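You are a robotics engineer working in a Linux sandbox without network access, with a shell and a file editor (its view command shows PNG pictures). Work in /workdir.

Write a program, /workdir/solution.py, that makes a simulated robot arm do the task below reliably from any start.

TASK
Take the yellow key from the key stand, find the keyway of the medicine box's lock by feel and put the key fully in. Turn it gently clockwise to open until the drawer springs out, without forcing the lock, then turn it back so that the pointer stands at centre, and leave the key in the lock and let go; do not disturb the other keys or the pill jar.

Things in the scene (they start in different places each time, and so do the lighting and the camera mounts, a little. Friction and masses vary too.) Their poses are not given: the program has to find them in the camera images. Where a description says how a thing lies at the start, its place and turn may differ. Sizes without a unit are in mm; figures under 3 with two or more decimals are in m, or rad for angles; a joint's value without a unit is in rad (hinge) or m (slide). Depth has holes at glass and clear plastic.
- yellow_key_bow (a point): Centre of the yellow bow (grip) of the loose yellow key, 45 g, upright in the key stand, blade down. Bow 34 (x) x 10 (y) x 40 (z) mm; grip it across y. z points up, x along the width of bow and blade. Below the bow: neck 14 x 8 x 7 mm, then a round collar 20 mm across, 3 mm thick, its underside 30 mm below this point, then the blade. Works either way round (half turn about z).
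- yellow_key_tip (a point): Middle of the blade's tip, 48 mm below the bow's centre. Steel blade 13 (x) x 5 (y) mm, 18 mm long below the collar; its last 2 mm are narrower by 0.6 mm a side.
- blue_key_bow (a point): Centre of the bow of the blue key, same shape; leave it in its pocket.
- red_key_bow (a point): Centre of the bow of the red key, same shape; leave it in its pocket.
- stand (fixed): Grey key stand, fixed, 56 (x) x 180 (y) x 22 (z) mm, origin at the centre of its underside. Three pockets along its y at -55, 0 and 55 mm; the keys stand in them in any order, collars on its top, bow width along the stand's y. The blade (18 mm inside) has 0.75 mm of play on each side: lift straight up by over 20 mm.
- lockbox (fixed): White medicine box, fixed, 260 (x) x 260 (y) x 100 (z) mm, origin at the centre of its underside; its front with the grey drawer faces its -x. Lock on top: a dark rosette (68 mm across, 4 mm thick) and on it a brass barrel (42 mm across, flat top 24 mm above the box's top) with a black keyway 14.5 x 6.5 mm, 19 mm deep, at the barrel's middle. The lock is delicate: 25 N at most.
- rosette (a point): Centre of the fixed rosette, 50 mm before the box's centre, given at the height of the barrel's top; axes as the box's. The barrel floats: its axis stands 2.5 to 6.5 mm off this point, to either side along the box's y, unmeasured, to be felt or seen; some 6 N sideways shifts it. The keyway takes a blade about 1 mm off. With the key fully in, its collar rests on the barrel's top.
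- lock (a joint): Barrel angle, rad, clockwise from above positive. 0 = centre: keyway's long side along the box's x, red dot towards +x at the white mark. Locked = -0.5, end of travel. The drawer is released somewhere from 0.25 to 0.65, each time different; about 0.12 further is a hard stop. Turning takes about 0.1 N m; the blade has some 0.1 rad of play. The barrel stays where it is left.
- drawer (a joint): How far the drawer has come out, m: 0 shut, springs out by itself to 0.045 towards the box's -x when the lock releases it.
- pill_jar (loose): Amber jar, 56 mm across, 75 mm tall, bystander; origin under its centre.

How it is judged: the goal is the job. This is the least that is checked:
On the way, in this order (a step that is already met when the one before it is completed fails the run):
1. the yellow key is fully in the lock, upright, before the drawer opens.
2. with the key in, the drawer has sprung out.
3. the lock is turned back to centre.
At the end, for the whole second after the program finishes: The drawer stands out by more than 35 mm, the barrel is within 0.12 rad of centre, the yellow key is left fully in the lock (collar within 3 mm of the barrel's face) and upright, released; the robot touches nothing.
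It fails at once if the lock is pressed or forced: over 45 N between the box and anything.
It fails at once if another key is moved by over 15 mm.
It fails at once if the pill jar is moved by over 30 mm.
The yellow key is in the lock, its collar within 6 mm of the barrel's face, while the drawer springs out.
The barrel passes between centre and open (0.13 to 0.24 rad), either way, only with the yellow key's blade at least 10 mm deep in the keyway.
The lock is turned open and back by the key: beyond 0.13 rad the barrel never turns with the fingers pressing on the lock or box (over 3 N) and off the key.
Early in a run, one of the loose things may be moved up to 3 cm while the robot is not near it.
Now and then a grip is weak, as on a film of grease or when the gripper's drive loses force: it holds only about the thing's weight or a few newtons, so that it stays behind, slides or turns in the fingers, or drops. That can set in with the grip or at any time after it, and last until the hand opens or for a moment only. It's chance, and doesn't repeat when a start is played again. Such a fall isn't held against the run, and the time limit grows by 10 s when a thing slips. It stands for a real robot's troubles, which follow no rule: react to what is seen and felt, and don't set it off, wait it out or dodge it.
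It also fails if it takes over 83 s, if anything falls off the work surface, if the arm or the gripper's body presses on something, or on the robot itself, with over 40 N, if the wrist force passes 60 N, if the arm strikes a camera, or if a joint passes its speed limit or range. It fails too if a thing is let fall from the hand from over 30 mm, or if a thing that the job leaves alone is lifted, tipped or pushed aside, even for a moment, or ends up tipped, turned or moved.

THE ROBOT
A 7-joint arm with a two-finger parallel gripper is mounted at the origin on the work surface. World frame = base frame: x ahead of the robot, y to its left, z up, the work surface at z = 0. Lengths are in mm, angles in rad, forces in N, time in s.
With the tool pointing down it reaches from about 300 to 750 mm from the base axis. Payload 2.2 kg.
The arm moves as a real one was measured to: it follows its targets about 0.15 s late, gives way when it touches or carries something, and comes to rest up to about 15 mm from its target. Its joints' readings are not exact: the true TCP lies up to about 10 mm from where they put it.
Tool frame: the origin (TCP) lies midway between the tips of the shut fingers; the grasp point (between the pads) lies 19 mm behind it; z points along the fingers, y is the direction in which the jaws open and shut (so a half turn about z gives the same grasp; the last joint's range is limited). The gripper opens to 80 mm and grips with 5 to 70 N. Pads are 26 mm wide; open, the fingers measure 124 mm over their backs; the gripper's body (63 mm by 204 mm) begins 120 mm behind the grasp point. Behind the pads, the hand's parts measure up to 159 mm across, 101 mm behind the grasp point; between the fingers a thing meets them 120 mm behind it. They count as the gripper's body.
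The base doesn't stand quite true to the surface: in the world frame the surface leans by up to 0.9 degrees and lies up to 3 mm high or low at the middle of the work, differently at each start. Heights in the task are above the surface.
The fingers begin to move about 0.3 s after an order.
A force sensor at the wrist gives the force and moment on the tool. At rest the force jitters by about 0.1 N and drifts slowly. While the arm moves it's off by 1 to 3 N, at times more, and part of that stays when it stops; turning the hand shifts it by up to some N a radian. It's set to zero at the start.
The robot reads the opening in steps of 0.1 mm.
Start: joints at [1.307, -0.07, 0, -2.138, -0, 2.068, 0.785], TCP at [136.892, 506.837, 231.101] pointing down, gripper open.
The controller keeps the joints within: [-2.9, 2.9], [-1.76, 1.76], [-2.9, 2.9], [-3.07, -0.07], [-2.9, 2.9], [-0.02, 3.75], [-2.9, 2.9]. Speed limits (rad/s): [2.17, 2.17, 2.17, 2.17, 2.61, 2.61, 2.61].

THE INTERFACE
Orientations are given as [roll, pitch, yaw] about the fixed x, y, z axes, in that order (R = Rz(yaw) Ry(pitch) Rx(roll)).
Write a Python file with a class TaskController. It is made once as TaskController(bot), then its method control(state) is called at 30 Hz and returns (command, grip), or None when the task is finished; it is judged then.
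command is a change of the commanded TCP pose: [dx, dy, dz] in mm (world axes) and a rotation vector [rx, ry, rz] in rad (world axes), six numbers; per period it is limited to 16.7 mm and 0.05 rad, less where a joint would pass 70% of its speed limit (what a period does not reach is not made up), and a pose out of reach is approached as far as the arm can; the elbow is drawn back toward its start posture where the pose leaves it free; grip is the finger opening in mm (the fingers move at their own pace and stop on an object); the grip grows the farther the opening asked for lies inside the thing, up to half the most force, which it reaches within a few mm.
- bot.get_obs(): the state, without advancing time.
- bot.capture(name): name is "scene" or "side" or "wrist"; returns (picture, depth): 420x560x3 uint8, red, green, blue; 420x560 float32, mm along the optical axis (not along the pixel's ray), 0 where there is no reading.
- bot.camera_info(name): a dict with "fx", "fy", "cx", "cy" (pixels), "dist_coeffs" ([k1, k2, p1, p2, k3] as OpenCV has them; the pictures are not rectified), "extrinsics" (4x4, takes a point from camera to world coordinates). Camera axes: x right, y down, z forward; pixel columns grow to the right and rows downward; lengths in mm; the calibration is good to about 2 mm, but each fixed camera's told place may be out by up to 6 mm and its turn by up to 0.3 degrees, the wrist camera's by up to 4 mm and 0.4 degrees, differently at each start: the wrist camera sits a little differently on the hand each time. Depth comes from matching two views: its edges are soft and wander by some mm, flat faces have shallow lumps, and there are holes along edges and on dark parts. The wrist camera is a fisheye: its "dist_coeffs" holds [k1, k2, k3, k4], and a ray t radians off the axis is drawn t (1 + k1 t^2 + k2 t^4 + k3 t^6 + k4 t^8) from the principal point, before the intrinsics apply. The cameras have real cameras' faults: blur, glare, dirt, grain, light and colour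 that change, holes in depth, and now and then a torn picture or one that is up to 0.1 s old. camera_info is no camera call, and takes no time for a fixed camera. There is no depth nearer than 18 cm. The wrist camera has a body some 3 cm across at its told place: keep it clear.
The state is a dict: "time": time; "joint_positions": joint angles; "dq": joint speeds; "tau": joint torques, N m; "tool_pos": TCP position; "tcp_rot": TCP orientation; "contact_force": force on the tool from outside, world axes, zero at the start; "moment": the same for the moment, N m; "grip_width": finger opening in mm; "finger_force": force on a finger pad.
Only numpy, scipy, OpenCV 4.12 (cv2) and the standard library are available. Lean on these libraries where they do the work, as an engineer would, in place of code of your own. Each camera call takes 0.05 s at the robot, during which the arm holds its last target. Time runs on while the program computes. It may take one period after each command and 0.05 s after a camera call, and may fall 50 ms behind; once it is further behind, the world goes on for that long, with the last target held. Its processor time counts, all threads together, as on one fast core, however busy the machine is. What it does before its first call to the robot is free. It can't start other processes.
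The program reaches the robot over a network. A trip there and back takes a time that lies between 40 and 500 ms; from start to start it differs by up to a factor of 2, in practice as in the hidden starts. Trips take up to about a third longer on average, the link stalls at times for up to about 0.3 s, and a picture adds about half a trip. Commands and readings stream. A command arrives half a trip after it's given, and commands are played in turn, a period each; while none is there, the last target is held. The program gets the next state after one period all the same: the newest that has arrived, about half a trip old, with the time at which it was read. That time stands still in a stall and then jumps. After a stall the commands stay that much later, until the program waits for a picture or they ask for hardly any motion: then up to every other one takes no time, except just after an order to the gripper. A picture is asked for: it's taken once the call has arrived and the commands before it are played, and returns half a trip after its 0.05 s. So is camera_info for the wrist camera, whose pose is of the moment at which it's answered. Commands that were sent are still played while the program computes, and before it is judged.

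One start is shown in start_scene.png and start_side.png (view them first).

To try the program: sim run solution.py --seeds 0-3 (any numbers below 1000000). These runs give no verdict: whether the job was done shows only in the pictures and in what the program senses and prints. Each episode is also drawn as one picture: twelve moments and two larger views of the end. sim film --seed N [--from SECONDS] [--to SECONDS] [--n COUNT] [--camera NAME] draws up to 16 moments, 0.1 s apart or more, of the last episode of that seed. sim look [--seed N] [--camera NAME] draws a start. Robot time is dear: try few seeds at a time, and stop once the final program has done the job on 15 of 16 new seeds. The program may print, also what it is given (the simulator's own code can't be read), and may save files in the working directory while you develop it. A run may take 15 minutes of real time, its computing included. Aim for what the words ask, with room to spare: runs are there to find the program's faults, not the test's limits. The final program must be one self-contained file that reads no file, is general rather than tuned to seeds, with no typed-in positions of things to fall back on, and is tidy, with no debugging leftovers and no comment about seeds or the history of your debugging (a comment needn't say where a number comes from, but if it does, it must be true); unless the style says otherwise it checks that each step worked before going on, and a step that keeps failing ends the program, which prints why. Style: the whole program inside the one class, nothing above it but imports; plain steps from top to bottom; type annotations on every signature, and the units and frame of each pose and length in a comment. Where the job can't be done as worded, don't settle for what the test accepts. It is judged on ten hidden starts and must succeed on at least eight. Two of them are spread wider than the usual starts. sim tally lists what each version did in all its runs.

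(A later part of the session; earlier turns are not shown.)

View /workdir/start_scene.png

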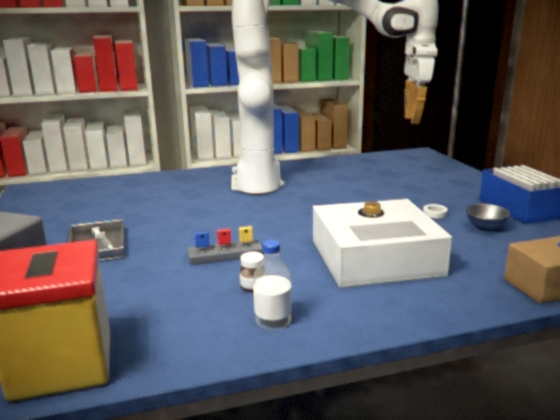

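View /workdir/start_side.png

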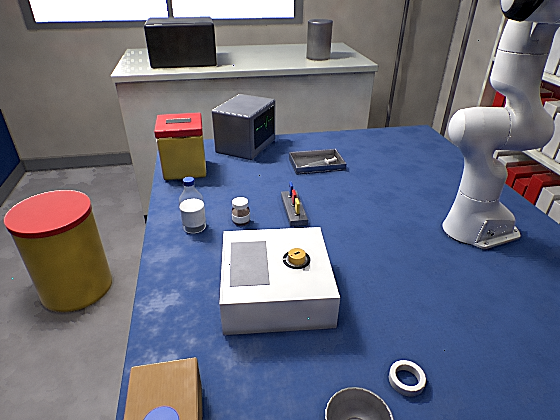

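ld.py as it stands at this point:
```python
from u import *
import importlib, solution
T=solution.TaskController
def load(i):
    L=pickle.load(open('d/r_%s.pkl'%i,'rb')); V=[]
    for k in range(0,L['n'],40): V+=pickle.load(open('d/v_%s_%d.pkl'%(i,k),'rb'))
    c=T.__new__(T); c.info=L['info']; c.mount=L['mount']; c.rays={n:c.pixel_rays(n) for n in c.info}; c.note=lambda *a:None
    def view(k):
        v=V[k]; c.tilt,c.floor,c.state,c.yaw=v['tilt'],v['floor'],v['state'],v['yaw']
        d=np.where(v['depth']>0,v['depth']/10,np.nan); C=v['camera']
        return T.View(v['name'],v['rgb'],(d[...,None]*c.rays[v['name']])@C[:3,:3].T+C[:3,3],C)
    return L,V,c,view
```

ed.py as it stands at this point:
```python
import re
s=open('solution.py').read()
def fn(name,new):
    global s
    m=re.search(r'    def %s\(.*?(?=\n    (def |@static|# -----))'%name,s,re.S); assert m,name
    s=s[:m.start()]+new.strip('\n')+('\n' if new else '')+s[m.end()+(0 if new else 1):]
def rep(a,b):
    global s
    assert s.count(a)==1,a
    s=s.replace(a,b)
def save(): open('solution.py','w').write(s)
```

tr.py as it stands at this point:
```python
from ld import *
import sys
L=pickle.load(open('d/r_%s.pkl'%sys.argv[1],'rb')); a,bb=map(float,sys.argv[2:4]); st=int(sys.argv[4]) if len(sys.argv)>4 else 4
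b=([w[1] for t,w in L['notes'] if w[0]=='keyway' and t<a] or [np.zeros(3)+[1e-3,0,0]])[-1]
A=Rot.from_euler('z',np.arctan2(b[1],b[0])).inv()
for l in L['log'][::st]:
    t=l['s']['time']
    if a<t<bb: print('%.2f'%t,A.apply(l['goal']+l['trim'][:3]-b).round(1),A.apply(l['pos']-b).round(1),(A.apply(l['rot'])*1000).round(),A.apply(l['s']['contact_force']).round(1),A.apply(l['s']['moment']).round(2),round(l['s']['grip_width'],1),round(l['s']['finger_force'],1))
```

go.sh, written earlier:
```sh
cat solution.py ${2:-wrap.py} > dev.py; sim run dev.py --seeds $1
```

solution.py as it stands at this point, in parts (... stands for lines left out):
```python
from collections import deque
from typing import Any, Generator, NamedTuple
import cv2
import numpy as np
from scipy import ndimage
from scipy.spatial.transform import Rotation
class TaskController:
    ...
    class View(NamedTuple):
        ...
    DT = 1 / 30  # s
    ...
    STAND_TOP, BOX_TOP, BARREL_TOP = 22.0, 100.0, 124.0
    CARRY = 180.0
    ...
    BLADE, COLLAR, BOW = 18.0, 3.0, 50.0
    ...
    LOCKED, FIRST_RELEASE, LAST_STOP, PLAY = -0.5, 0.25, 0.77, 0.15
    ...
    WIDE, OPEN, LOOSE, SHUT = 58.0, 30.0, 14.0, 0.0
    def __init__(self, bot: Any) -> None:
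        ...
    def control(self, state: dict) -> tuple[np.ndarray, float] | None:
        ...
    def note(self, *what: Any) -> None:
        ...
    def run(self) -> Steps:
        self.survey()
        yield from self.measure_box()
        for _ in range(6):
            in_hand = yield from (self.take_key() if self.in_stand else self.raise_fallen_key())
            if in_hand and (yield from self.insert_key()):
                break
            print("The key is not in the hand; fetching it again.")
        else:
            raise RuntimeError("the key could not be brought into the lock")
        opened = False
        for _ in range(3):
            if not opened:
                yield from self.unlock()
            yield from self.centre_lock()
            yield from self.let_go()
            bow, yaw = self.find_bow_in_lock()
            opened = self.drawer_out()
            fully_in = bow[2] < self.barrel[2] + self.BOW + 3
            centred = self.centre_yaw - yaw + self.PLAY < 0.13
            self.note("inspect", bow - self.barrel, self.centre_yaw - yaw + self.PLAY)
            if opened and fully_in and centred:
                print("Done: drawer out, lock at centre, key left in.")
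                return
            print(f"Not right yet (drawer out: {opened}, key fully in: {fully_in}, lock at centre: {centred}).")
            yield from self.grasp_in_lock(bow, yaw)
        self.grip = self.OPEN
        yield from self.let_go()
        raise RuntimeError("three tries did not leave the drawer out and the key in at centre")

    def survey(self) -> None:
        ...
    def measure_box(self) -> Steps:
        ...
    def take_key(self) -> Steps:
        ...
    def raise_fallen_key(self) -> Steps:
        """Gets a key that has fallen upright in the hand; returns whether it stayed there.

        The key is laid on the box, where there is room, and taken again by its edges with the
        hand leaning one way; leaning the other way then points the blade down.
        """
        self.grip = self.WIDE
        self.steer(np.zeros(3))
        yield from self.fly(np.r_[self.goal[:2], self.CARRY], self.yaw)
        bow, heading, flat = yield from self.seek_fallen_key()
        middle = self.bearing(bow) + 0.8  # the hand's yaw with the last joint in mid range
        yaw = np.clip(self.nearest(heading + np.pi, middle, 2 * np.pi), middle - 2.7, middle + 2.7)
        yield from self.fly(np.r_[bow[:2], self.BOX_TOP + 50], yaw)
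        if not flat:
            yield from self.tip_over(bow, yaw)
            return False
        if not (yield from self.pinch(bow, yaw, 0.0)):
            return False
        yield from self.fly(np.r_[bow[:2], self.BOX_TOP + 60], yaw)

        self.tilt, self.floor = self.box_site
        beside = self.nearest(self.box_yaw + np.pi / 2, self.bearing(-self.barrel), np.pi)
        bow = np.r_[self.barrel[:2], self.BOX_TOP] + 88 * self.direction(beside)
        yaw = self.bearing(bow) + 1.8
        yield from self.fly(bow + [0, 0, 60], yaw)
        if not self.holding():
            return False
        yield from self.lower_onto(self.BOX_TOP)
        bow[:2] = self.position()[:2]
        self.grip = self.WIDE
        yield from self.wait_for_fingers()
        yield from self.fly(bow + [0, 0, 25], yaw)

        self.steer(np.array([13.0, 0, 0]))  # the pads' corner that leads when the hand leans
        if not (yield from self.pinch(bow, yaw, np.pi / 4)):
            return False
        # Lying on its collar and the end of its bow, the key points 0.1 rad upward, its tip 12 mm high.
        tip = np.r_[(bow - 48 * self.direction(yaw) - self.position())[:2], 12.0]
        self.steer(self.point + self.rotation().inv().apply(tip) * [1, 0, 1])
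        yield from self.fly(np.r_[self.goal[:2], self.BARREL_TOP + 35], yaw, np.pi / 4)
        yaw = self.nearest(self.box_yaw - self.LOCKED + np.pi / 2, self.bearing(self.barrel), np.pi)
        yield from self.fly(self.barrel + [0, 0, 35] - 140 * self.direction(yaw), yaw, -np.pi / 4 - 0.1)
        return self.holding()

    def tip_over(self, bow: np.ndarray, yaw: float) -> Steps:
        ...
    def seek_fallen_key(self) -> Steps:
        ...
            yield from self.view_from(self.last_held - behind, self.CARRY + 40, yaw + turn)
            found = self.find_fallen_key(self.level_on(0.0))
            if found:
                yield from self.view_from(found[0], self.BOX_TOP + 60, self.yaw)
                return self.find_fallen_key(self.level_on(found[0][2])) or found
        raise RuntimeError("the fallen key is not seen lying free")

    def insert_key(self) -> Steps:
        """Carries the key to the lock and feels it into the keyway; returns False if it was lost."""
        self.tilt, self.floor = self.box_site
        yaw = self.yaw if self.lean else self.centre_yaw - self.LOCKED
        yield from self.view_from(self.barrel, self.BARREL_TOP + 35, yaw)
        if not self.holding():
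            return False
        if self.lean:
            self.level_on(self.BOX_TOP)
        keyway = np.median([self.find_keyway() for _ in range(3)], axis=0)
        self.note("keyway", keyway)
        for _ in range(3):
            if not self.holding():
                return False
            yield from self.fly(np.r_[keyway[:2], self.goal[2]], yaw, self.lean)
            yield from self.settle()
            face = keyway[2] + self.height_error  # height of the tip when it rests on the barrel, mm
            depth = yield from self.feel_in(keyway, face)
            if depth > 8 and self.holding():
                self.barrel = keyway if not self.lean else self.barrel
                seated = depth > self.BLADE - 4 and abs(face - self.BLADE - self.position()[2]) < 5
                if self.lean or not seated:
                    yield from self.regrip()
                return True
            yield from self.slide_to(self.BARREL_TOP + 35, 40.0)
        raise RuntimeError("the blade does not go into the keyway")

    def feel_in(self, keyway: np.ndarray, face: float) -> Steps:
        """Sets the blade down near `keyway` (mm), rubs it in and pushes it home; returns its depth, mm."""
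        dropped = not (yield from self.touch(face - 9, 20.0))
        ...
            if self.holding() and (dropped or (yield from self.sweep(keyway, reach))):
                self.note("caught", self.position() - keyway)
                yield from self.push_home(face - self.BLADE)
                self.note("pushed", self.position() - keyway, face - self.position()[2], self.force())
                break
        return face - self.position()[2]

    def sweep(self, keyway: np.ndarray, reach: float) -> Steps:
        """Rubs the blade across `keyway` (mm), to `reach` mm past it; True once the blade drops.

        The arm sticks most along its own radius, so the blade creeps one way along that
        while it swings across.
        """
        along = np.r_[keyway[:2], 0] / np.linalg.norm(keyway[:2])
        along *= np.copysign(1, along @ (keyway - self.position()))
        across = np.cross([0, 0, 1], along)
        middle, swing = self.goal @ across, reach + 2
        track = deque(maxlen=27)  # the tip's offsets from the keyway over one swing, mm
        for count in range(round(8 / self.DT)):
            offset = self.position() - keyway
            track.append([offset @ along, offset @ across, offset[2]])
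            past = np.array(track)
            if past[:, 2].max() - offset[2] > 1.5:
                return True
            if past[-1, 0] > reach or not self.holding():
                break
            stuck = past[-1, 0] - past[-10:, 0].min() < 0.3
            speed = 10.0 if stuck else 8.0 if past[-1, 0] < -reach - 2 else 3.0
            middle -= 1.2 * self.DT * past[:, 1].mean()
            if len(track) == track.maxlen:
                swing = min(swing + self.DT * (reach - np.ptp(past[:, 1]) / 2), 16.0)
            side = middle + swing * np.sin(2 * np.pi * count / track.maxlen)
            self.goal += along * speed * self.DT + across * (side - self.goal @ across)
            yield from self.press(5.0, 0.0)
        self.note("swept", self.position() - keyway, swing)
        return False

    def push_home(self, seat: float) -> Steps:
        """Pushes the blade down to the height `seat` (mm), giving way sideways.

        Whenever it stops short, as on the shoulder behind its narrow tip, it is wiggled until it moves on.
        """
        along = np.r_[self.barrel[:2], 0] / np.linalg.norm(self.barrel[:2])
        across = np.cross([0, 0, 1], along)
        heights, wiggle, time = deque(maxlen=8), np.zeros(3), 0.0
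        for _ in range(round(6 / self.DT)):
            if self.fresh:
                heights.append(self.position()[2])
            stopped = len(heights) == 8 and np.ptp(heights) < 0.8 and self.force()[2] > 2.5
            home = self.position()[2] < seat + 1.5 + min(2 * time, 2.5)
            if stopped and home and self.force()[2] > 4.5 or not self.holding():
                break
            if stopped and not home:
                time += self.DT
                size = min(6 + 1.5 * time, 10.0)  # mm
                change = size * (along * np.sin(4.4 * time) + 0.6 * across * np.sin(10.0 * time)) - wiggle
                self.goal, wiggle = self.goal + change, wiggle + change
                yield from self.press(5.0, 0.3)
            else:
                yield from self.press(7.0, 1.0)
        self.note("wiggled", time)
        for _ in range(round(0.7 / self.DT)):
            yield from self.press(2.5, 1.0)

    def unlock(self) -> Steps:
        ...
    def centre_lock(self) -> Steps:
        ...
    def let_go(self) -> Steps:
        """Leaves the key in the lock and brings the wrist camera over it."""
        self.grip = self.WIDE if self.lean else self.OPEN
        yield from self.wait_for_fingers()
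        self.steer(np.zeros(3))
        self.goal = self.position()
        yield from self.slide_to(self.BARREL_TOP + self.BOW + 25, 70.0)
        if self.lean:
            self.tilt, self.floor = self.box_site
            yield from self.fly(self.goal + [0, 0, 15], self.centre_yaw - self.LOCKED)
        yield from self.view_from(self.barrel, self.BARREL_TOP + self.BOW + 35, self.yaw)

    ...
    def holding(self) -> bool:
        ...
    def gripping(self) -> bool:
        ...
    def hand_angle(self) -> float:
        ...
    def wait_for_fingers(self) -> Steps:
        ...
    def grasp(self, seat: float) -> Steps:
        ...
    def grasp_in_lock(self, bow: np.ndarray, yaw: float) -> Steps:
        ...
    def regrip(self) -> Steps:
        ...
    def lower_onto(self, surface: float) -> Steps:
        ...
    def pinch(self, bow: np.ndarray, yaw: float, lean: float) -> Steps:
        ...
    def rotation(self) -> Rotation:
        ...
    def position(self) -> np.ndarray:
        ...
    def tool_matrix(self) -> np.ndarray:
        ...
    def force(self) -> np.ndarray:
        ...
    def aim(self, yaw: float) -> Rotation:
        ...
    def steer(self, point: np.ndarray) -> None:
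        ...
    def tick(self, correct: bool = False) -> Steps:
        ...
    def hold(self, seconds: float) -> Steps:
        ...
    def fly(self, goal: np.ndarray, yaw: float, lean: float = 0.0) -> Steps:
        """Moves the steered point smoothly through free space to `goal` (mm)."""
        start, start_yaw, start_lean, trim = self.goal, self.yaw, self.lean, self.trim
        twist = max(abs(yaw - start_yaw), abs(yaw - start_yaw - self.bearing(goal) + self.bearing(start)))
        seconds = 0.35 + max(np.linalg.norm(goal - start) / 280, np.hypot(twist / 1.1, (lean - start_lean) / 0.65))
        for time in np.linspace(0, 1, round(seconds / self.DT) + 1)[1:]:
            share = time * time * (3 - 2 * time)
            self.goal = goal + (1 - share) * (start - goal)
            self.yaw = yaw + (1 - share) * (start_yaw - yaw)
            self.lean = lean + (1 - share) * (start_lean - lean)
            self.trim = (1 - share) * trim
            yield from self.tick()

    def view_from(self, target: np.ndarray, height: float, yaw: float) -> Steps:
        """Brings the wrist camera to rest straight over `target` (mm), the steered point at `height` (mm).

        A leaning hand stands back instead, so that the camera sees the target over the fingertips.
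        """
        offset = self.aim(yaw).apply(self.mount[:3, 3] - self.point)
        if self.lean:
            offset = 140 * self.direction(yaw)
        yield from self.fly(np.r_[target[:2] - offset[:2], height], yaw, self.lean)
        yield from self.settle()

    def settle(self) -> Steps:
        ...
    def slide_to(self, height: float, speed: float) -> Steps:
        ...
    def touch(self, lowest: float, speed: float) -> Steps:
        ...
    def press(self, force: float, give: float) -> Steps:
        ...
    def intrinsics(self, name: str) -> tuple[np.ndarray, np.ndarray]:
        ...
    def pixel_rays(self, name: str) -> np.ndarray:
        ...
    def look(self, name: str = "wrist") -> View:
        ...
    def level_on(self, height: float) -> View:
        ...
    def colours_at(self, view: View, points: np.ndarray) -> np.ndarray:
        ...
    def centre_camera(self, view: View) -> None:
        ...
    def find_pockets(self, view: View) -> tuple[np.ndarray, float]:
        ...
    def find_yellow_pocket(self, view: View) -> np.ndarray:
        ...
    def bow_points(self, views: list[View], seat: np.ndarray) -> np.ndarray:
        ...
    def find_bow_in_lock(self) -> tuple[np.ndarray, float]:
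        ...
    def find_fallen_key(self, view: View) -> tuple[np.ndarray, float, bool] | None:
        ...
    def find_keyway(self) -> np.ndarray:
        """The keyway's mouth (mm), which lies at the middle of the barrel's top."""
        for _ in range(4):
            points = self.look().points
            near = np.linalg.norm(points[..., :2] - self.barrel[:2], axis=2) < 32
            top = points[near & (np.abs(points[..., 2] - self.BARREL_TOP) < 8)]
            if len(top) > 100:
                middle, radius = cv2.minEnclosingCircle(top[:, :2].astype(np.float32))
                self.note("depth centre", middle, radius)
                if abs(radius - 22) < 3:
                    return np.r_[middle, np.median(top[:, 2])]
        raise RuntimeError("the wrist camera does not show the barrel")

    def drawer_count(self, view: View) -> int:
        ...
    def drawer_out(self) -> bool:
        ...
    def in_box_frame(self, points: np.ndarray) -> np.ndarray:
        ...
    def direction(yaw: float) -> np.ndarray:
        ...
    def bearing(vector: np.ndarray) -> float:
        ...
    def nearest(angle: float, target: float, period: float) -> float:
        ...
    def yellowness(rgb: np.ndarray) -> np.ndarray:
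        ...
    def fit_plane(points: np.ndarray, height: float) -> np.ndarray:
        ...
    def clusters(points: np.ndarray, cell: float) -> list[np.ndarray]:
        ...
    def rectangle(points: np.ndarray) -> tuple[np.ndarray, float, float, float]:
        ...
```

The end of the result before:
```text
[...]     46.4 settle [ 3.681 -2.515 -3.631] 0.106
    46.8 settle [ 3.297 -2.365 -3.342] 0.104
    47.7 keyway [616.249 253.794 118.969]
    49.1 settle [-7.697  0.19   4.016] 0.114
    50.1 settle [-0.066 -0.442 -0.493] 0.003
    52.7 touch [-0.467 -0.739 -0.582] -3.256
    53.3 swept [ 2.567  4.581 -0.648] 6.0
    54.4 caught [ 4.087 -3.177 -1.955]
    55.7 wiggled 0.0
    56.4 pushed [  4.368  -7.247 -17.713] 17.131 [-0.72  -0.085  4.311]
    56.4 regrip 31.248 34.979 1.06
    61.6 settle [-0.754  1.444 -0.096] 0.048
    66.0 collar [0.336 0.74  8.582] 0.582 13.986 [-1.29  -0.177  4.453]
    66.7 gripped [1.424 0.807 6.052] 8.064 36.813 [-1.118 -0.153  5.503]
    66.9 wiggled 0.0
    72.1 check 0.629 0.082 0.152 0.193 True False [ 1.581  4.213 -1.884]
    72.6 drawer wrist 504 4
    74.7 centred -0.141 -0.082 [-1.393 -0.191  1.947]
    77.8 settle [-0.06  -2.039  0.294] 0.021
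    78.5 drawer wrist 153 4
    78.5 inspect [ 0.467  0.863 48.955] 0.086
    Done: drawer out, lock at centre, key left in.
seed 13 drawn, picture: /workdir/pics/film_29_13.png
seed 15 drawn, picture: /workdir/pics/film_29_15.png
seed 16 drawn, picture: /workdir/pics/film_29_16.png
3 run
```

```bash
cd /workdir; cat > t6.py <<'E'
from ld import *
from scipy import ndimage
o=[]
for i in ['747332','745811','771651','739235','770412','773452','760935']:
  try: L,V,c,view=load(i)
  except Exception as e: print(i,e); continue
  N=dict((w[0],w[1:]) for t,w in L['notes'][::-1]); by=N['box'][2]; b=N['box'][1] if 0 else N['box'][0]; by=N['box'][1]
  ti=[t for t,w in L['notes'] if w[0]=='inspect']
  if not ti: ti=[L['log'][-1]['s']['time']]
  ks=[k for k,v in enumerate(V) if v['name']=='wrist' and ti[0]-1.2<v['state']['time']<=ti[0]+.01][:3]
  if not ks: print(i,'none'); continue
  v=view(ks[0]); P=c.bow_points([view(k) for k in ks],b); ctr=c.rectangle(P)[0]
  x,y=np.meshgrid(np.arange(-30,30,.25),np.arange(-30,30,.25)); R=Rot.from_euler('z',by)
  g=R.apply(np.c_[x.ravel(),y.ravel(),0*x.ravel()]).reshape(240,240,3)+np.r_[ctr,174]
  p=c.colours_at(v,g)[...,::-1].astype(np.uint8).copy(); p[120,::3]=0
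  q=np.zeros_like(p); Q=R.inv().apply(P-np.r_[ctr,0])
  for a in Q: cv2.circle(q,(int(a[0]*4+120),int(a[1]*4+120)),2,(255,255,255),-1)
  o.append(np.vstack([p,q])); ax=np.linalg.eigh(np.cov(Q[:,:2].T))[1][:,-1]
  print(i,'pca',np.arctan(ax[1]/ax[0]),'rect',c.nearest(c.rectangle(Q)[3],0,np.pi),'hand',c.yaw-N['box'][2])
cv2.imwrite('m.png',np.hstack(o))
E
python3 t6.py
```

View /workdir/m.png

```text
747332 none
745811 pca 0.12222564714858741 rect 0.16560191461531137 hand 0.18028211689708723
771651 pca 0.06382095724695838 rect 0.1612205652136971 hand 0.1839675264475514
739235 pca 0.09329267373488533 rect 0.1653542572786908 hand 0.17902726321864693
770412 pca 0.009322699742379056 rect 0.017858432142555447 hand 0.12812814127553318
773452 pca 0.08600709028944231 rect 0.045036192884490456 hand 0.12635756398564446
760935 pca 0.062062767414015674 rect 0.06455758395488065 hand 0.12521127120501674
```

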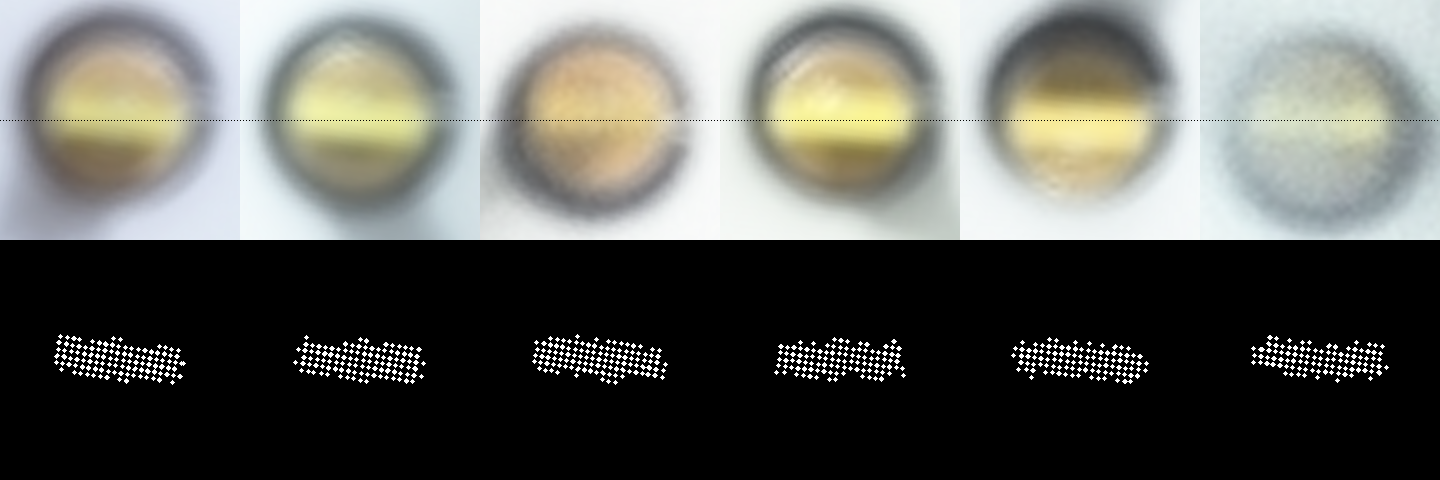

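```bash
cd /workdir; sim film --seed 13 --from 91.2 --to 101.6 --n 2 --camera wrist; python3 - <<'E'
from ed import *
rep('''            centred = self.centre_yaw - yaw + self.PLAY < 0.13
''','''            centred = self.centre_yaw - yaw < 0.08  # the bow ends up anticlockwise of the barrel, by its play
''')
rep('''self.centre_yaw - yaw + self.PLAY)''','''self.centre_yaw - yaw)''')
rep('''self.bearing(self.barrel), np.pi)
        yield from self.fly(self.barrel + [0, 0, 35] - 140 * self.direction(yaw), yaw, -np.pi / 4 - 0.1)
''','''self.bearing(self.barrel) + 0.35, np.pi)
        yield from self.fly(self.barrel + [0, 0, 35], yaw, -np.pi / 4 - 0.1)
''')
fn('insert_key','''
    def insert_key(self) -> Steps:
        """Carries the key to the lock and feels it into the keyway; returns False if it was lost."""
        if not self.lean:  # a leaning hand hides the barrel from its camera
            self.tilt, self.floor = self.box_site
            yield from self.view_from(self.barrel, self.BARREL_TOP + 35, self.centre_yaw - self.LOCKED)
            if not self.holding():
                return False
            self.barrel = np.median([self.find_keyway() for _ in range(3)], axis=0)
        self.note("keyway", self.barrel)
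        face = self.barrel[2] + self.height_error  # height of the tip when it rests on the barrel, mm
        for _ in range(3):
            yield from self.fly(np.r_[self.barrel[:2], self.goal[2]], self.yaw, self.lean)
            yield from self.settle()
            depth = (yield from self.feel_in(face)) if self.holding() else 0.0
            if not self.holding():
                return False
            if depth > 8:
                seated = depth > self.BLADE - 4 and abs(face - self.BLADE - self.position()[2]) < 5
                if self.lean or not seated:
                    yield from self.regrip()
                return True
            yield from self.slide_to(self.BARREL_TOP + 35, 40.0)
        raise RuntimeError("the blade does not go into the keyway")
''')
fn('feel_in','''
    def feel_in(self, face: float) -> Steps:
        """Sets the blade down on the barrel, rubs it in and pushes it home; returns its depth, mm."""
        dropped = not (yield from self.touch(face - 10, 20.0))
        self.note("touch", self.position() - self.barrel, face - self.barrel[2])
        if not dropped:
            face = self.position()[2]
        for reach in (8.0, 9.0, 11.0) if self.lean else (4.0, 4.0, 6.0, 8.0):
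            if self.holding() and (dropped or (yield from self.sweep(reach))):
                self.note("caught", self.position() - self.barrel)
                yield from self.push_home(face - self.BLADE)
                self.note("pushed", self.position() - self.barrel, face - self.position()[2], self.force())
                break
        return face - self.position()[2]
''')
rep("def sweep(self, keyway: np.ndarray, reach: float)","def sweep(self, reach: float)")
rep("""Rubs the blade across `keyway` (mm), to `reach` mm past it; True""","""Rubs the blade across the keyway's place, to `reach` mm past it; True""")
rep('''        along = np.r_[keyway[:2], 0] / np.linalg.norm(keyway[:2])
        along *= np.copysign(1, along @ (keyway - self.position()))''','''        along = self.direction(self.bearing(self.barrel))
        along *= np.copysign(1, along @ (self.barrel - self.position()))''')
rep("along = np.r_[self.barrel[:2], 0] / np.linalg.norm(self.barrel[:2])","along = self.direction(self.bearing(self.barrel))")
rep("offset = self.position() - keyway","offset = self.position() - self.barrel")
rep('self.note("swept", self.position() - keyway','self.note("swept", self.position() - self.barrel')
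rep("track = deque(maxlen=27)","track = deque(maxlen=round(0.45 * np.sqrt(reach) / self.DT))")
rep("round(8 / self.DT)","round(9 / self.DT)")
rep('''the steered point at `height` (mm).

        A leaning hand stands back instead, so that the camera sees the target over the fingertips.
        """
        offset = self.aim(yaw).apply(self.mount[:3, 3] - self.point)
        if self.lean:
            offset = 140 * self.direction(yaw)
        yield from self.fly(np.r_[target[:2] - offset[:2], height], yaw, self.lean)
''','''the steered point at `height` (mm)."""
        offset = self.aim(yaw).apply(self.mount[:3, 3] - self.point)
        yield from self.fly(np.r_[target[:2] - offset[:2], height], yaw)
''')
rep('''            self.tilt, self.floor = self.box_site
            yield from self.fly(self.goal + [0, 0, 15]''','''            yield from self.fly(self.goal + [0, 0, 15]''')
rep("np.hypot(twist / 1.1, (lean - start_lean) / 0.65))","twist / 1.1 + tip / 2, tip / 0.65)")
rep('''        seconds = 0.35''','''        tip = abs(lean - start_lean)
        seconds = 0.35''')
rep("abs(radius - 22) < 3","abs(radius - 21) < 2.5")
save()
E
```

```text
picture: /workdir/pics/part_1_13.png
```

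View /workdir/pics/part_1_13.png

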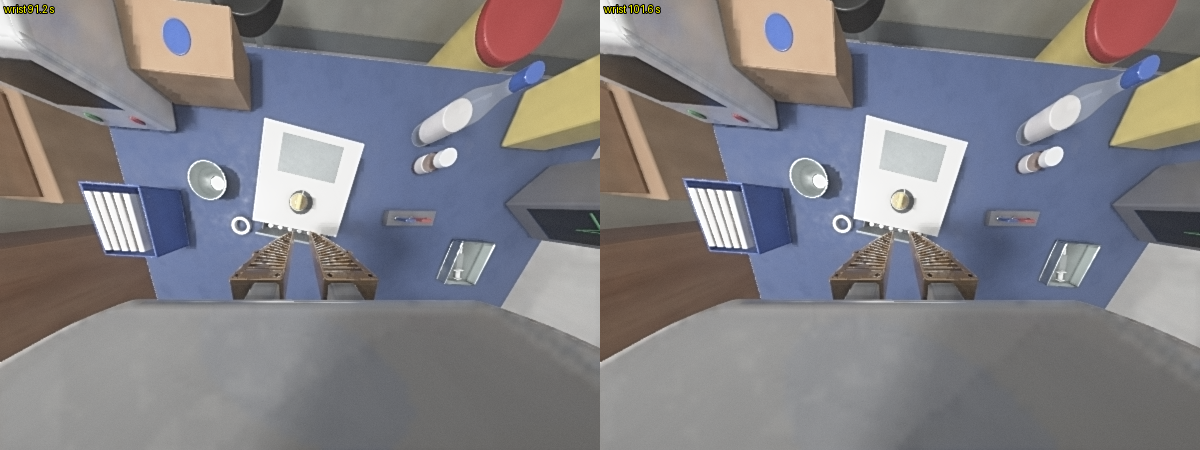

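```bash
cd /workdir; cp wrap.py wrap4.py; cat >> wrap4.py <<'E'
_W=TaskController
class TaskController(_W):
    "fault injection: key stays behind once, then the grip goes slack in the turn and on the way back"
    weak=False; stage=0
    def control(s,state):
        r=super().control(state)
        if not r: return r
        if s.stage==0 and hasattr(s,'height_error'): s.stage=1; s.weak=True; s.t=state['time']
        if s.stage==1 and hasattr(s,'shut_count') and s.hand_angle()>0.1: s.stage=2; s.weak=True
        if s.stage==2 and s.id%2 and not s.weak and state['moment'][2]<-0.03 and s.hand_angle()<0.2 and s.holding() and any(w[0]=='check' for t,w in s.L['notes']): s.stage=3; s.weak=True
        if r[1]>0: s.weak=False
        if s.weak and s.stage==1 and state['time']>s.t+1.2: s.weak=False
        return (r[0],11.5 if s.stage==1 else 10.2) if s.weak else r
E
sh go.sh 17-18 wrap4.py | grep -v -e stand -e colours -e depth -e level -e settle;  sh go.sh 19-20 wrap3.py | grep -v -e stand -e colours -e depth -e level
```

```text
seed 17: ran (30.47 s, 0.18 s of it while the program computed)
  peaks (forces smoothed over 0.04 s; joint_speed as a share of its limit): {'wrist_N': 4.44, 'joint_speed': 0.53}
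  printed:
    id 745855
    0.4 survey [(array([563.432, 165.869]), 277.9363708496094, 274.9483337402344, 0.009193774077847253)] [(230, array([ 423.491, -215.77 ,   48.613]))]
    3.4 centre camera -0.5 0.9580647
    3.7 box [525.759 162.275 124.   ] -0.007 -0.007 260.002 259.633
    12.4 collar [ 0.084 -0.708  4.828] 0.328 13.986 [-0.753  1.432  3.774]
    13.0 gripped [ 1.969 -0.169  3.622] 8.064 36.298 [0.616 1.632 2.734]
    13.0 tip [ 1.188 -1.645 20.995] -2.575
    14.7 lifted 9.828 0.0
    The key is not in the hand; fetching it again.
    24.6 fallen [ 660.835 -189.022    0.   ] 50.602 19.522 1.383 0.035714287 False
    Stopped: the fallen key is not seen lying free
seed 18: ran (2.57 s, 0.12 s of it while the program computed)
  peaks (forces smoothed over 0.04 s; joint_speed as a share of its limit): {'wrist_N': 0.03, 'joint_speed': 0.0}
  printed:
    id 732060
    0.5 survey [(array([547.636,  62.338]), 276.1972961425781, 275.1819152832031, 2.889774926714315)] []
    0.8 survey [(array([544.635,  63.819]), 277.78759765625, 270.57489013671875, 2.897587309772063)] []
    1.2 survey [(array([544.774,  64.222]), 278.79180908203125, 271.5801086425781, 2.898565089366285)] []
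    Stopped: the fixed cameras do not show both the box and the yellow key
seed 17 drawn, picture: /workdir/pics/film_31_17.png
2 run
seed 19: ran (54.43 s, 0.18 s of it while the program computed)
  peaks (forces smoothed over 0.04 s; joint_speed as a share of its limit): {'wrist_N': 10.67, 'joint_speed': 0.49}
  printed:
    id 746415
    0.5 survey [(array([500.46, 276.51]), 281.0074157714844, 273.14544677734375, 2.8811140605332684)] [(178, array([ 384.778, -203.073,   51.47 ])), (21, array([605.527, 507.439,  45.763]))]
    2.8 settle [-1.047 -0.942 -1.597] 0.027
    3.1 centre camera -2.5 0.9297419
    3.3 box [467.805 290.133 124.   ] -0.282 2.86 262.315 261.562
    6.3 settle [-5.94   3.566  0.957] 0.016
    7.8 settle [-5.582  1.058 -2.535] 0.033
    11.3 collar [ 0.542 -0.147  5.254] 4.754 13.986 [-0.468  0.173  4.529]
    11.9 gripped [ 0.879 -0.305  3.285] 8.064 36.514 [-3.652  1.698 10.078]
    11.9 tip [-0.112 -0.981 20.997] 1.707
    13.4 lifted 8.064 36.183
    16.5 settle [-0.496  2.904 -2.437] 0.025
    The key is not in the hand; fetching it again.
    20.3 settle [ 6.058 -2.026 -1.291] 0.029
    20.8 fallen [379.637 -17.149   0.   ] 70.506 33.868 -1.015 0.23943663 True
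    20.8 fallen [ 637.643 -196.088    0.   ] 53.139 26.27 0.939 -0.20588236 False
    21.8 settle [-5.193 -2.46  -0.498] 0.033
    22.1 fallen [381.594 -17.966   0.   ] 67.754 33.584 -1.004 0.25694445 True
    24.9 settle [-4.868 -0.161 -2.647] 0.024
    27.8 pinched [2.348 0.262 1.597] 31.5 36.053 [-0.083  0.072  2.617]
    35.7 settle [-4.484  3.038 -4.903] 0.039
    38.7 pinched [ 2.565 -1.434 -2.446] 31.248 35.618 [-0.52   0.104  1.854]
    42.2 keyway [467.805 290.133 124.   ]
    42.9 settle [ 0.789 -4.34  -6.145] 0.03
    45.4 touch [-1.748  0.454 -8.519] 1.707
    45.4 caught [-1.748  0.454 -8.519]
    46.5 wiggled 0.6
    47.2 pushed [  6.072   4.096 -13.426] 15.133 [-0.201 -0.292  1.732]
    47.2 regrip 31.248 34.996 1.071
    52.5 settle [-2.166  2.673 -3.34 ] 0.023
seed 20: ran (59.77 s, 0.19 s of it while the program computed)
  peaks (forces smoothed over 0.04 s; joint_speed as a share of its limit): {'wrist_N': 9.92, 'joint_speed': 0.71}
  printed:
    id 735228
    0.4 survey [(array([666.531, 162.621]), 279.4854736328125, 274.236572265625, 1.6878450530230238)] [(182, array([ 461.546, -164.058,   56.119]))]
    3.7 settle [ 2.918 -1.011 -2.189] 0.029
    4.0 centre camera -0.5 0.898759
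    4.3 box [622.805 158.343 124.   ] 0.127 0.127 262.081 260.558
    7.0 settle [-4.101 -0.436  0.825] 0.027
    9.0 settle [-6.414  1.397 -0.989] 0.024
    12.8 collar [ 0.78  -0.441  4.777] 2.277 13.986 [-0.85   0.147  4.656]
    13.5 gripped [ 1.656 -0.464  3.082] 8.064 35.749 [-0.665  0.31   4.651]
    13.5 tip [ 0.951 -1.499 20.995] -0.541
    15.1 lifted 8.064 35.876
    17.6 settle [ 1.847  2.666 -1.322] 0.034
    The key is not in the hand; fetching it again.
    20.0 settle [ 5.793  2.297 -0.781] 0.023
    20.3 fallen [557.635 -17.773   0.   ] 69.276 35.619 -2.214 0.24654378 True
    20.3 fallen [717.917 -77.821   0.   ] 51.555 20.833 -1.623 -0.15763547 False
    21.6 settle [-1.854 -2.415 -3.061] 0.028
    21.9 fallen [539.26 -37.07   0.  ] 68.35 25.58 0.477 0.23798077 True
    21.9 fallen [ 759.606 -200.389    0.   ] 69.706 26.129 -2.156 -0.19886364 False
    21.9 fallen [721.543 -72.134   0.   ] 54.056 21.208 -1.794 -0.16753927 False
    26.2 settle [-5.512  2.005 -3.974] 0.03
    29.1 pinched [ 2.533 -0.566 -0.458] 12.852 35.647 [-0.088  0.491  2.472]
    38.1 settle [-2.729  4.643 -5.166] 0.043
    41.2 pinched [ 3.978 -0.686 -0.873] 12.852 35.582 [-0.274 -0.035  2.358]
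    45.7 keyway [622.805 158.343 124.   ]
    46.5 settle [-2.64  -2.091 -6.649] 0.213
    47.4 settle [ 2.696 -0.502 -0.534] 0.029
    49.5 touch [1.83  0.476 7.06 ] -0.541
    50.0 caught [ 2.758 -7.002  5.262]
    51.2 wiggled 0.0
    51.9 pushed [  1.078 -12.697 -13.067] 20.128 [-0.074 -0.297  3.276]
    51.9 regrip 12.852 34.998 1.071
    57.0 settle [-0.857 -1.157  2.17 ] 0.171
    57.8 settle [ 5.446 -2.466 -1.411] 0.056
seed 19 drawn, picture: /workdir/pics/film_33_19.png
seed 20 drawn, picture: /workdir/pics/film_33_20.png
2 run
```

```bash
cd /workdir; sim film --seed 19 --from 38 --to 54 --n 12 --camera side; python3 -c "
from ld import *
L,V,c,view=load('735228'); o=[]
k=[k for k,v in enumerate(V) if 21.5<v['state']['time']<22][-1]; v=view(k)
o.append(cv2.resize(np.vstack([v.rgb[130:235,210:350,::-1],zimg(np.nan_to_num(v.points),np.nan_to_num(v.points[...,2]),-10,50)[130:235,210:350]]),None,fx=4,fy=4))
L,V,c,view=load('732060')
for k in (0,1):
  v=view(k); o.append(np.vstack([v.rgb[...,::-1],zimg(np.nan_to_num(v.points),np.nan_to_num(v.points[...,2]))]))
cv2.imwrite('m.png',np.hstack(o))
"; python3 tr.py 746415 42.5 47.5 4;  python3 tr.py 746415 36 39.5 6
```

View /workdir/m.png

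View /workdir/pics/part_2_19.png

```text
picture: /workdir/pics/part_2_19.png
42.62 [ 0.  0. 35.] [-1.7 -4.6 28.6] [ 27. -16.   6.] [-0.1  0.3 -0.3] [-1.55  0.59 -0.03] 31.2 35.0
42.76 [ 0.  0. 35.] [-1.7 -4.1 28.7] [ 26. -16.   6.] [-0.   0.1 -0.3] [-1.54  0.6  -0.03] 31.2 35.0
42.89 [ 0.  0. 35.] [-1.6 -4.1 28.8] [ 25. -16.   6.] [-0.2  0.  -0.2] [-1.55  0.6  -0.02] 31.2 35.0
43.02 [ 0.4  1.1 32.3] [-1.6 -4.  29. ] [ 24. -16.   6.] [ 0.  -0.  -0.4] [-1.55  0.6  -0.02] 31.2 35.0
43.15 [ 0.8  2.1 29.7] [-1.6 -3.8 29. ] [ 24. -16.   6.] [-0.2 -0.1 -0.3] [-1.56  0.61 -0.01] 31.2 35.0
43.28 [ 1.3  3.1 27. ] [-1.5 -3.4 29. ] [ 23. -15.   5.] [ 0.  -0.  -0.2] [-1.55  0.6  -0.01] 31.2 35.0
43.42 [ 1.6  3.8 24.3] [-1.3 -2.3 27.5] [ 20. -14.   3.] [-0.4  0.2  0.2] [-1.54  0.59 -0.01] 31.2 35.0
43.55 [ 2.   4.2 21.7] [-1.3 -1.  24.3] [ 16. -13.   1.] [-0.   0.1 -0.3] [-1.57  0.6  -0.02] 31.2 35.0
43.69 [ 2.3  4.3 19. ] [-1.2  0.2 21. ] [ 11. -12.  -1.] [-0.1  0.1 -0.1] [-1.58  0.6  -0.02] 31.2 35.0
43.83 [ 2.6  4.1 16.3] [-1.   1.  18.5] [  7. -10.  -3.] [ 0.  -0.  -0.2] [-1.59  0.6  -0.01] 31.2 35.0
43.95 [ 2.8  3.8 13.7] [-0.9  1.5 16.4] [ 4. -9. -3.] [-0.2  0.2 -0.5] [-1.59  0.6  -0.01] 31.2 35.0
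44.09 [ 3.1  3.3 11. ] [-1.   1.8 14. ] [ 0. -7. -4.] [-0.1 -0.  -0.2] [-1.6   0.6  -0.02] 31.2 35.0
44.23 [3.4 2.8 8.3] [-1.1  1.9 11.6] [-3. -6. -5.] [0.5 0.1 0.1] [-1.6   0.6  -0.02] 31.2 35.0
44.36 [3.7 2.3 5.7] [-1.3  2.   9.3] [-5. -6. -6.] [-0.1  0.  -0.2] [-1.6   0.6  -0.02] 31.2 35.0
44.49 [4.1 1.8 3. ] [-1.5  2.1  7.1] [-8. -5. -7.] [-0.1  0.2 -0.1] [-1.6   0.6  -0.02] 31.2 35.0
44.62 [4.5 1.2 0.3] [-1.8  2.2  5.1] [-11.  -5.  -8.] [-0.4  0.  -0.3] [-1.61  0.6  -0.02] 31.2 35.0
44.76 [ 5.1  0.6 -2.3] [-2.1  2.4  2.8] [-13.  -4.  -9.] [-0.1  0.  -0.3] [-1.61  0.6  -0.01] 31.2 35.0
44.89 [ 5.7 -0.1 -5. ] [-2.4  2.7  0.8] [-16.  -4. -10.] [-0.1 -0.1 -0.2] [-1.61  0.6  -0.02] 31.2 35.0
45.02 [ 6.4 -0.9 -7.7] [-2.6  2.8 -1.3] [-18.  -4. -10.] [-0.2  0.1  0.2] [-1.62  0.6  -0.01] 31.2 35.0
45.15 [  7.   -1.5 -10.3] [-2.3  2.4 -3.7] [-17.  -4. -10.] [-0.4  0.3  0. ] [-1.62  0.6  -0.02] 31.2 35.0
45.29 [  7.5  -2.1 -13. ] [-1.7  1.8 -6.5] [-15.  -3.  -8.] [ 0.2  0.2 -0.3] [-1.62  0.59 -0.02] 31.2 35.0
45.42 [  7.8  -2.3 -15.7] [-1.1  1.1 -9.2] [-13.  -2.  -7.] [ 0.2 -0.3 -0.1] [-1.61  0.61 -0.02] 31.2 35.0
45.56 [  7.8  -2.4 -18.3] [ -0.6   0.5 -11.8] [-11.  -2.  -5.] [-0.2 -0.1 -0.3] [-1.6   0.61 -0.02] 31.2 35.0
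45.68 [  7.8  -2.5 -20.7] [ -0.    0.5 -13.8] [-10.  -1.  -4.] [-0.7 -0.1  2.4] [-0.94  0.49  0.12] 31.2 35.0
45.82 [  7.6  -2.5 -22.5] [  0.5   0.8 -13.8] [-13.   1.  -3.] [-0.7 -0.2  3. ] [-0.91  0.48  0.13] 31.2 35.0
45.95 [ 10.    0.6 -22.9] [  1.    0.9 -14. ] [-15.   4.  -3.] [-1.7 -0.2  4.9] [-0.47  0.47  0.31] 31.2 35.0
46.09 [ 12.6   0.1 -22.4] [  1.3   1.  -14.1] [-17.   6.  -2.] [-2.2 -0.6  6.4] [-0.18  0.44  0.39] 31.2 35.0
46.23 [ 13.5  -4.7 -21.8] [  1.7   1.9 -14. ] [-20.   7.  -2.] [-2.3 -2.3  6.4] [-0.59  0.46  0.26] 31.2 35.0
46.36 [ 12.2  -6.8 -21.3] [  3.    3.7 -13.7] [-21.   8.  -2.] [-1.1 -0.4  6. ] [-0.38  0.31  0.13] 31.2 35.0
46.49 [  9.9  -3.9 -21.1] [  5.2   3.8 -13.7] [-21.  10.  -2.] [-1.2  1.1  4.8] [-0.17  0.32  0.24] 31.2 35.0
46.62 [  9.8  -3.6 -20. ] [  7.   -0.4 -13.8] [-20.  12.   4.] [-0.2  0.8  5.7] [-0.05  0.23  0.17] 31.2 35.0
46.76 [  9.9  -3.5 -19. ] [  7.2  -1.2 -13.6] [-21.  12.   6.] [ 0.2 -0.4  4.3] [-0.64  0.19 -0.1 ] 31.2 35.0
46.89 [  9.9  -3.6 -18.7] [  7.2  -0.1 -13.5] [-22.  12.   5.] [-0.1 -0.3  2.8] [-0.94  0.39 -0.02] 31.2 35.0
47.02 [  9.9  -3.8 -18.7] [  7.2   0.2 -13.5] [-23.  12.   4.] [-0.3 -0.3  1.9] [-1.13  0.47  0.01] 31.2 35.0
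47.16 [  9.8  -3.9 -19. ] [  7.3   0.3 -13.4] [-24.  12.   5.] [-0.6 -0.2  1.5] [-1.19  0.53  0.04] 31.2 35.0
47.29 [  9.8  -3.9 -19. ] [  7.3   0.3 -13.4] [-24.  13.   5.] [-0.6 -0.3  1.7] [-1.17  0.54  0.06] 31.2 35.0
47.42 [  9.8  -3.9 -19. ] [  7.4   0.3 -13.4] [-25.  13.   5.] [-0.6 -0.1  1.9] [-1.14  0.55  0.08] 31.2 35.0
36.16 [447.5 202.  113.3] [439.1 205.5 128.3] [-15. -23. -10.] [-0.1  0.2 -0.3] [1.05 0.84 0.02] 58.0 0.0
36.35 [449.  202.7 109. ] [439.3 201.8 117.4] [ -3. -19.  -3.] [-0.1  0.  -0.6] [1.07 0.86 0.  ] 58.0 0.0
36.55 [450.1 204.3 105.4] [440.9 200.7 109.3] [  5. -14.   1.] [-0.2 -0.1 -0.7] [1.1  0.87 0.  ] 58.0 0.0
36.75 [450.4 205.7 101.8] [442.9 202.1 106.1] [ 7. -9.  3.] [-0.1 -0.2 -0.1] [1.1  0.85 0.02] 58.0 0.0
36.96 [450.2 206.5  98.2] [443.6 203.2 103.3] [ 9. -5.  4.] [-0.4 -0.   0.4] [1.1  0.85 0.02] 58.0 0.0
37.16 [449.9 207.1  94.6] [443.5 203.6 100.2] [11. -2.  5.] [-0.   0.3 -0.1] [1.11 0.86 0.02] 58.0 0.0
37.35 [449.7 207.6  91. ] [443.6 203.7  97.8] [14.  1.  6.] [-0.3  0.2  1.5] [ 0.87  0.71 -0.03] 58.0 0.8
37.56 [449.6 207.8  90.1] [443.8 203.8  97.2] [16.  5.  6.] [-1.4 -0.3  3.6] [ 0.45  0.67 -0.24] 58.0 1.8
37.75 [449.6 207.8  92.4] [443.9 203.9  96.7] [17.  8.  6.] [-2.6 -0.5  5.7] [-0.01  0.59 -0.46] 58.0 3.0
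37.96 [449.6 207.8  92.9] [444.1 203.9  96.9] [18.  9.  5.] [-2.3 -0.2  4.7] [ 0.26  0.69 -0.38] 58.0 2.4
38.15 [449.6 207.8  92.9] [444.2 203.8  97.1] [19. 10.  5.] [-1.8 -0.1  3.7] [ 0.47  0.74 -0.29] 58.0 1.9
38.36 [449.6 207.8  92.9] [444.6 203.8  97.4] [20. 12.  5.] [-0.   0.4  2.3] [0.74 0.55 0.04] 53.3 1.2
38.55 [449.6 207.8  92.9] [445.3 203.5  97.5] [19. 12.  6.] [0.2 0.2 1.9] [0.77 0.5  0.1 ] 34.9 1.2
38.76 [477.3 171.7 106.2] [473.2 167.7 109.5] [19. 13.  5.] [-0.3  0.   1.9] [ 0.76  0.66 -0.02] 31.2 35.6
38.95 [474.3 170.5 131.4] [473.3 167.7 109.6] [20. 14.  5.] [-0.7 -0.1  2. ] [ 0.77  0.69 -0.06] 31.2 35.7
39.15 [471.2 169.2 156.6] [474.8 168.8 111.2] [17. 17.  5.] [-0.2 -0.8 -1.9] [ 1.24  1.04 -0.02] 31.2 35.0
39.36 [470.9 169.8 159. ] [479.3 175.4 131.7] [-1. 27. -1.] [-0.7 -0.1 -1.3] [1.22 0.98 0.06] 31.2 35.0
```

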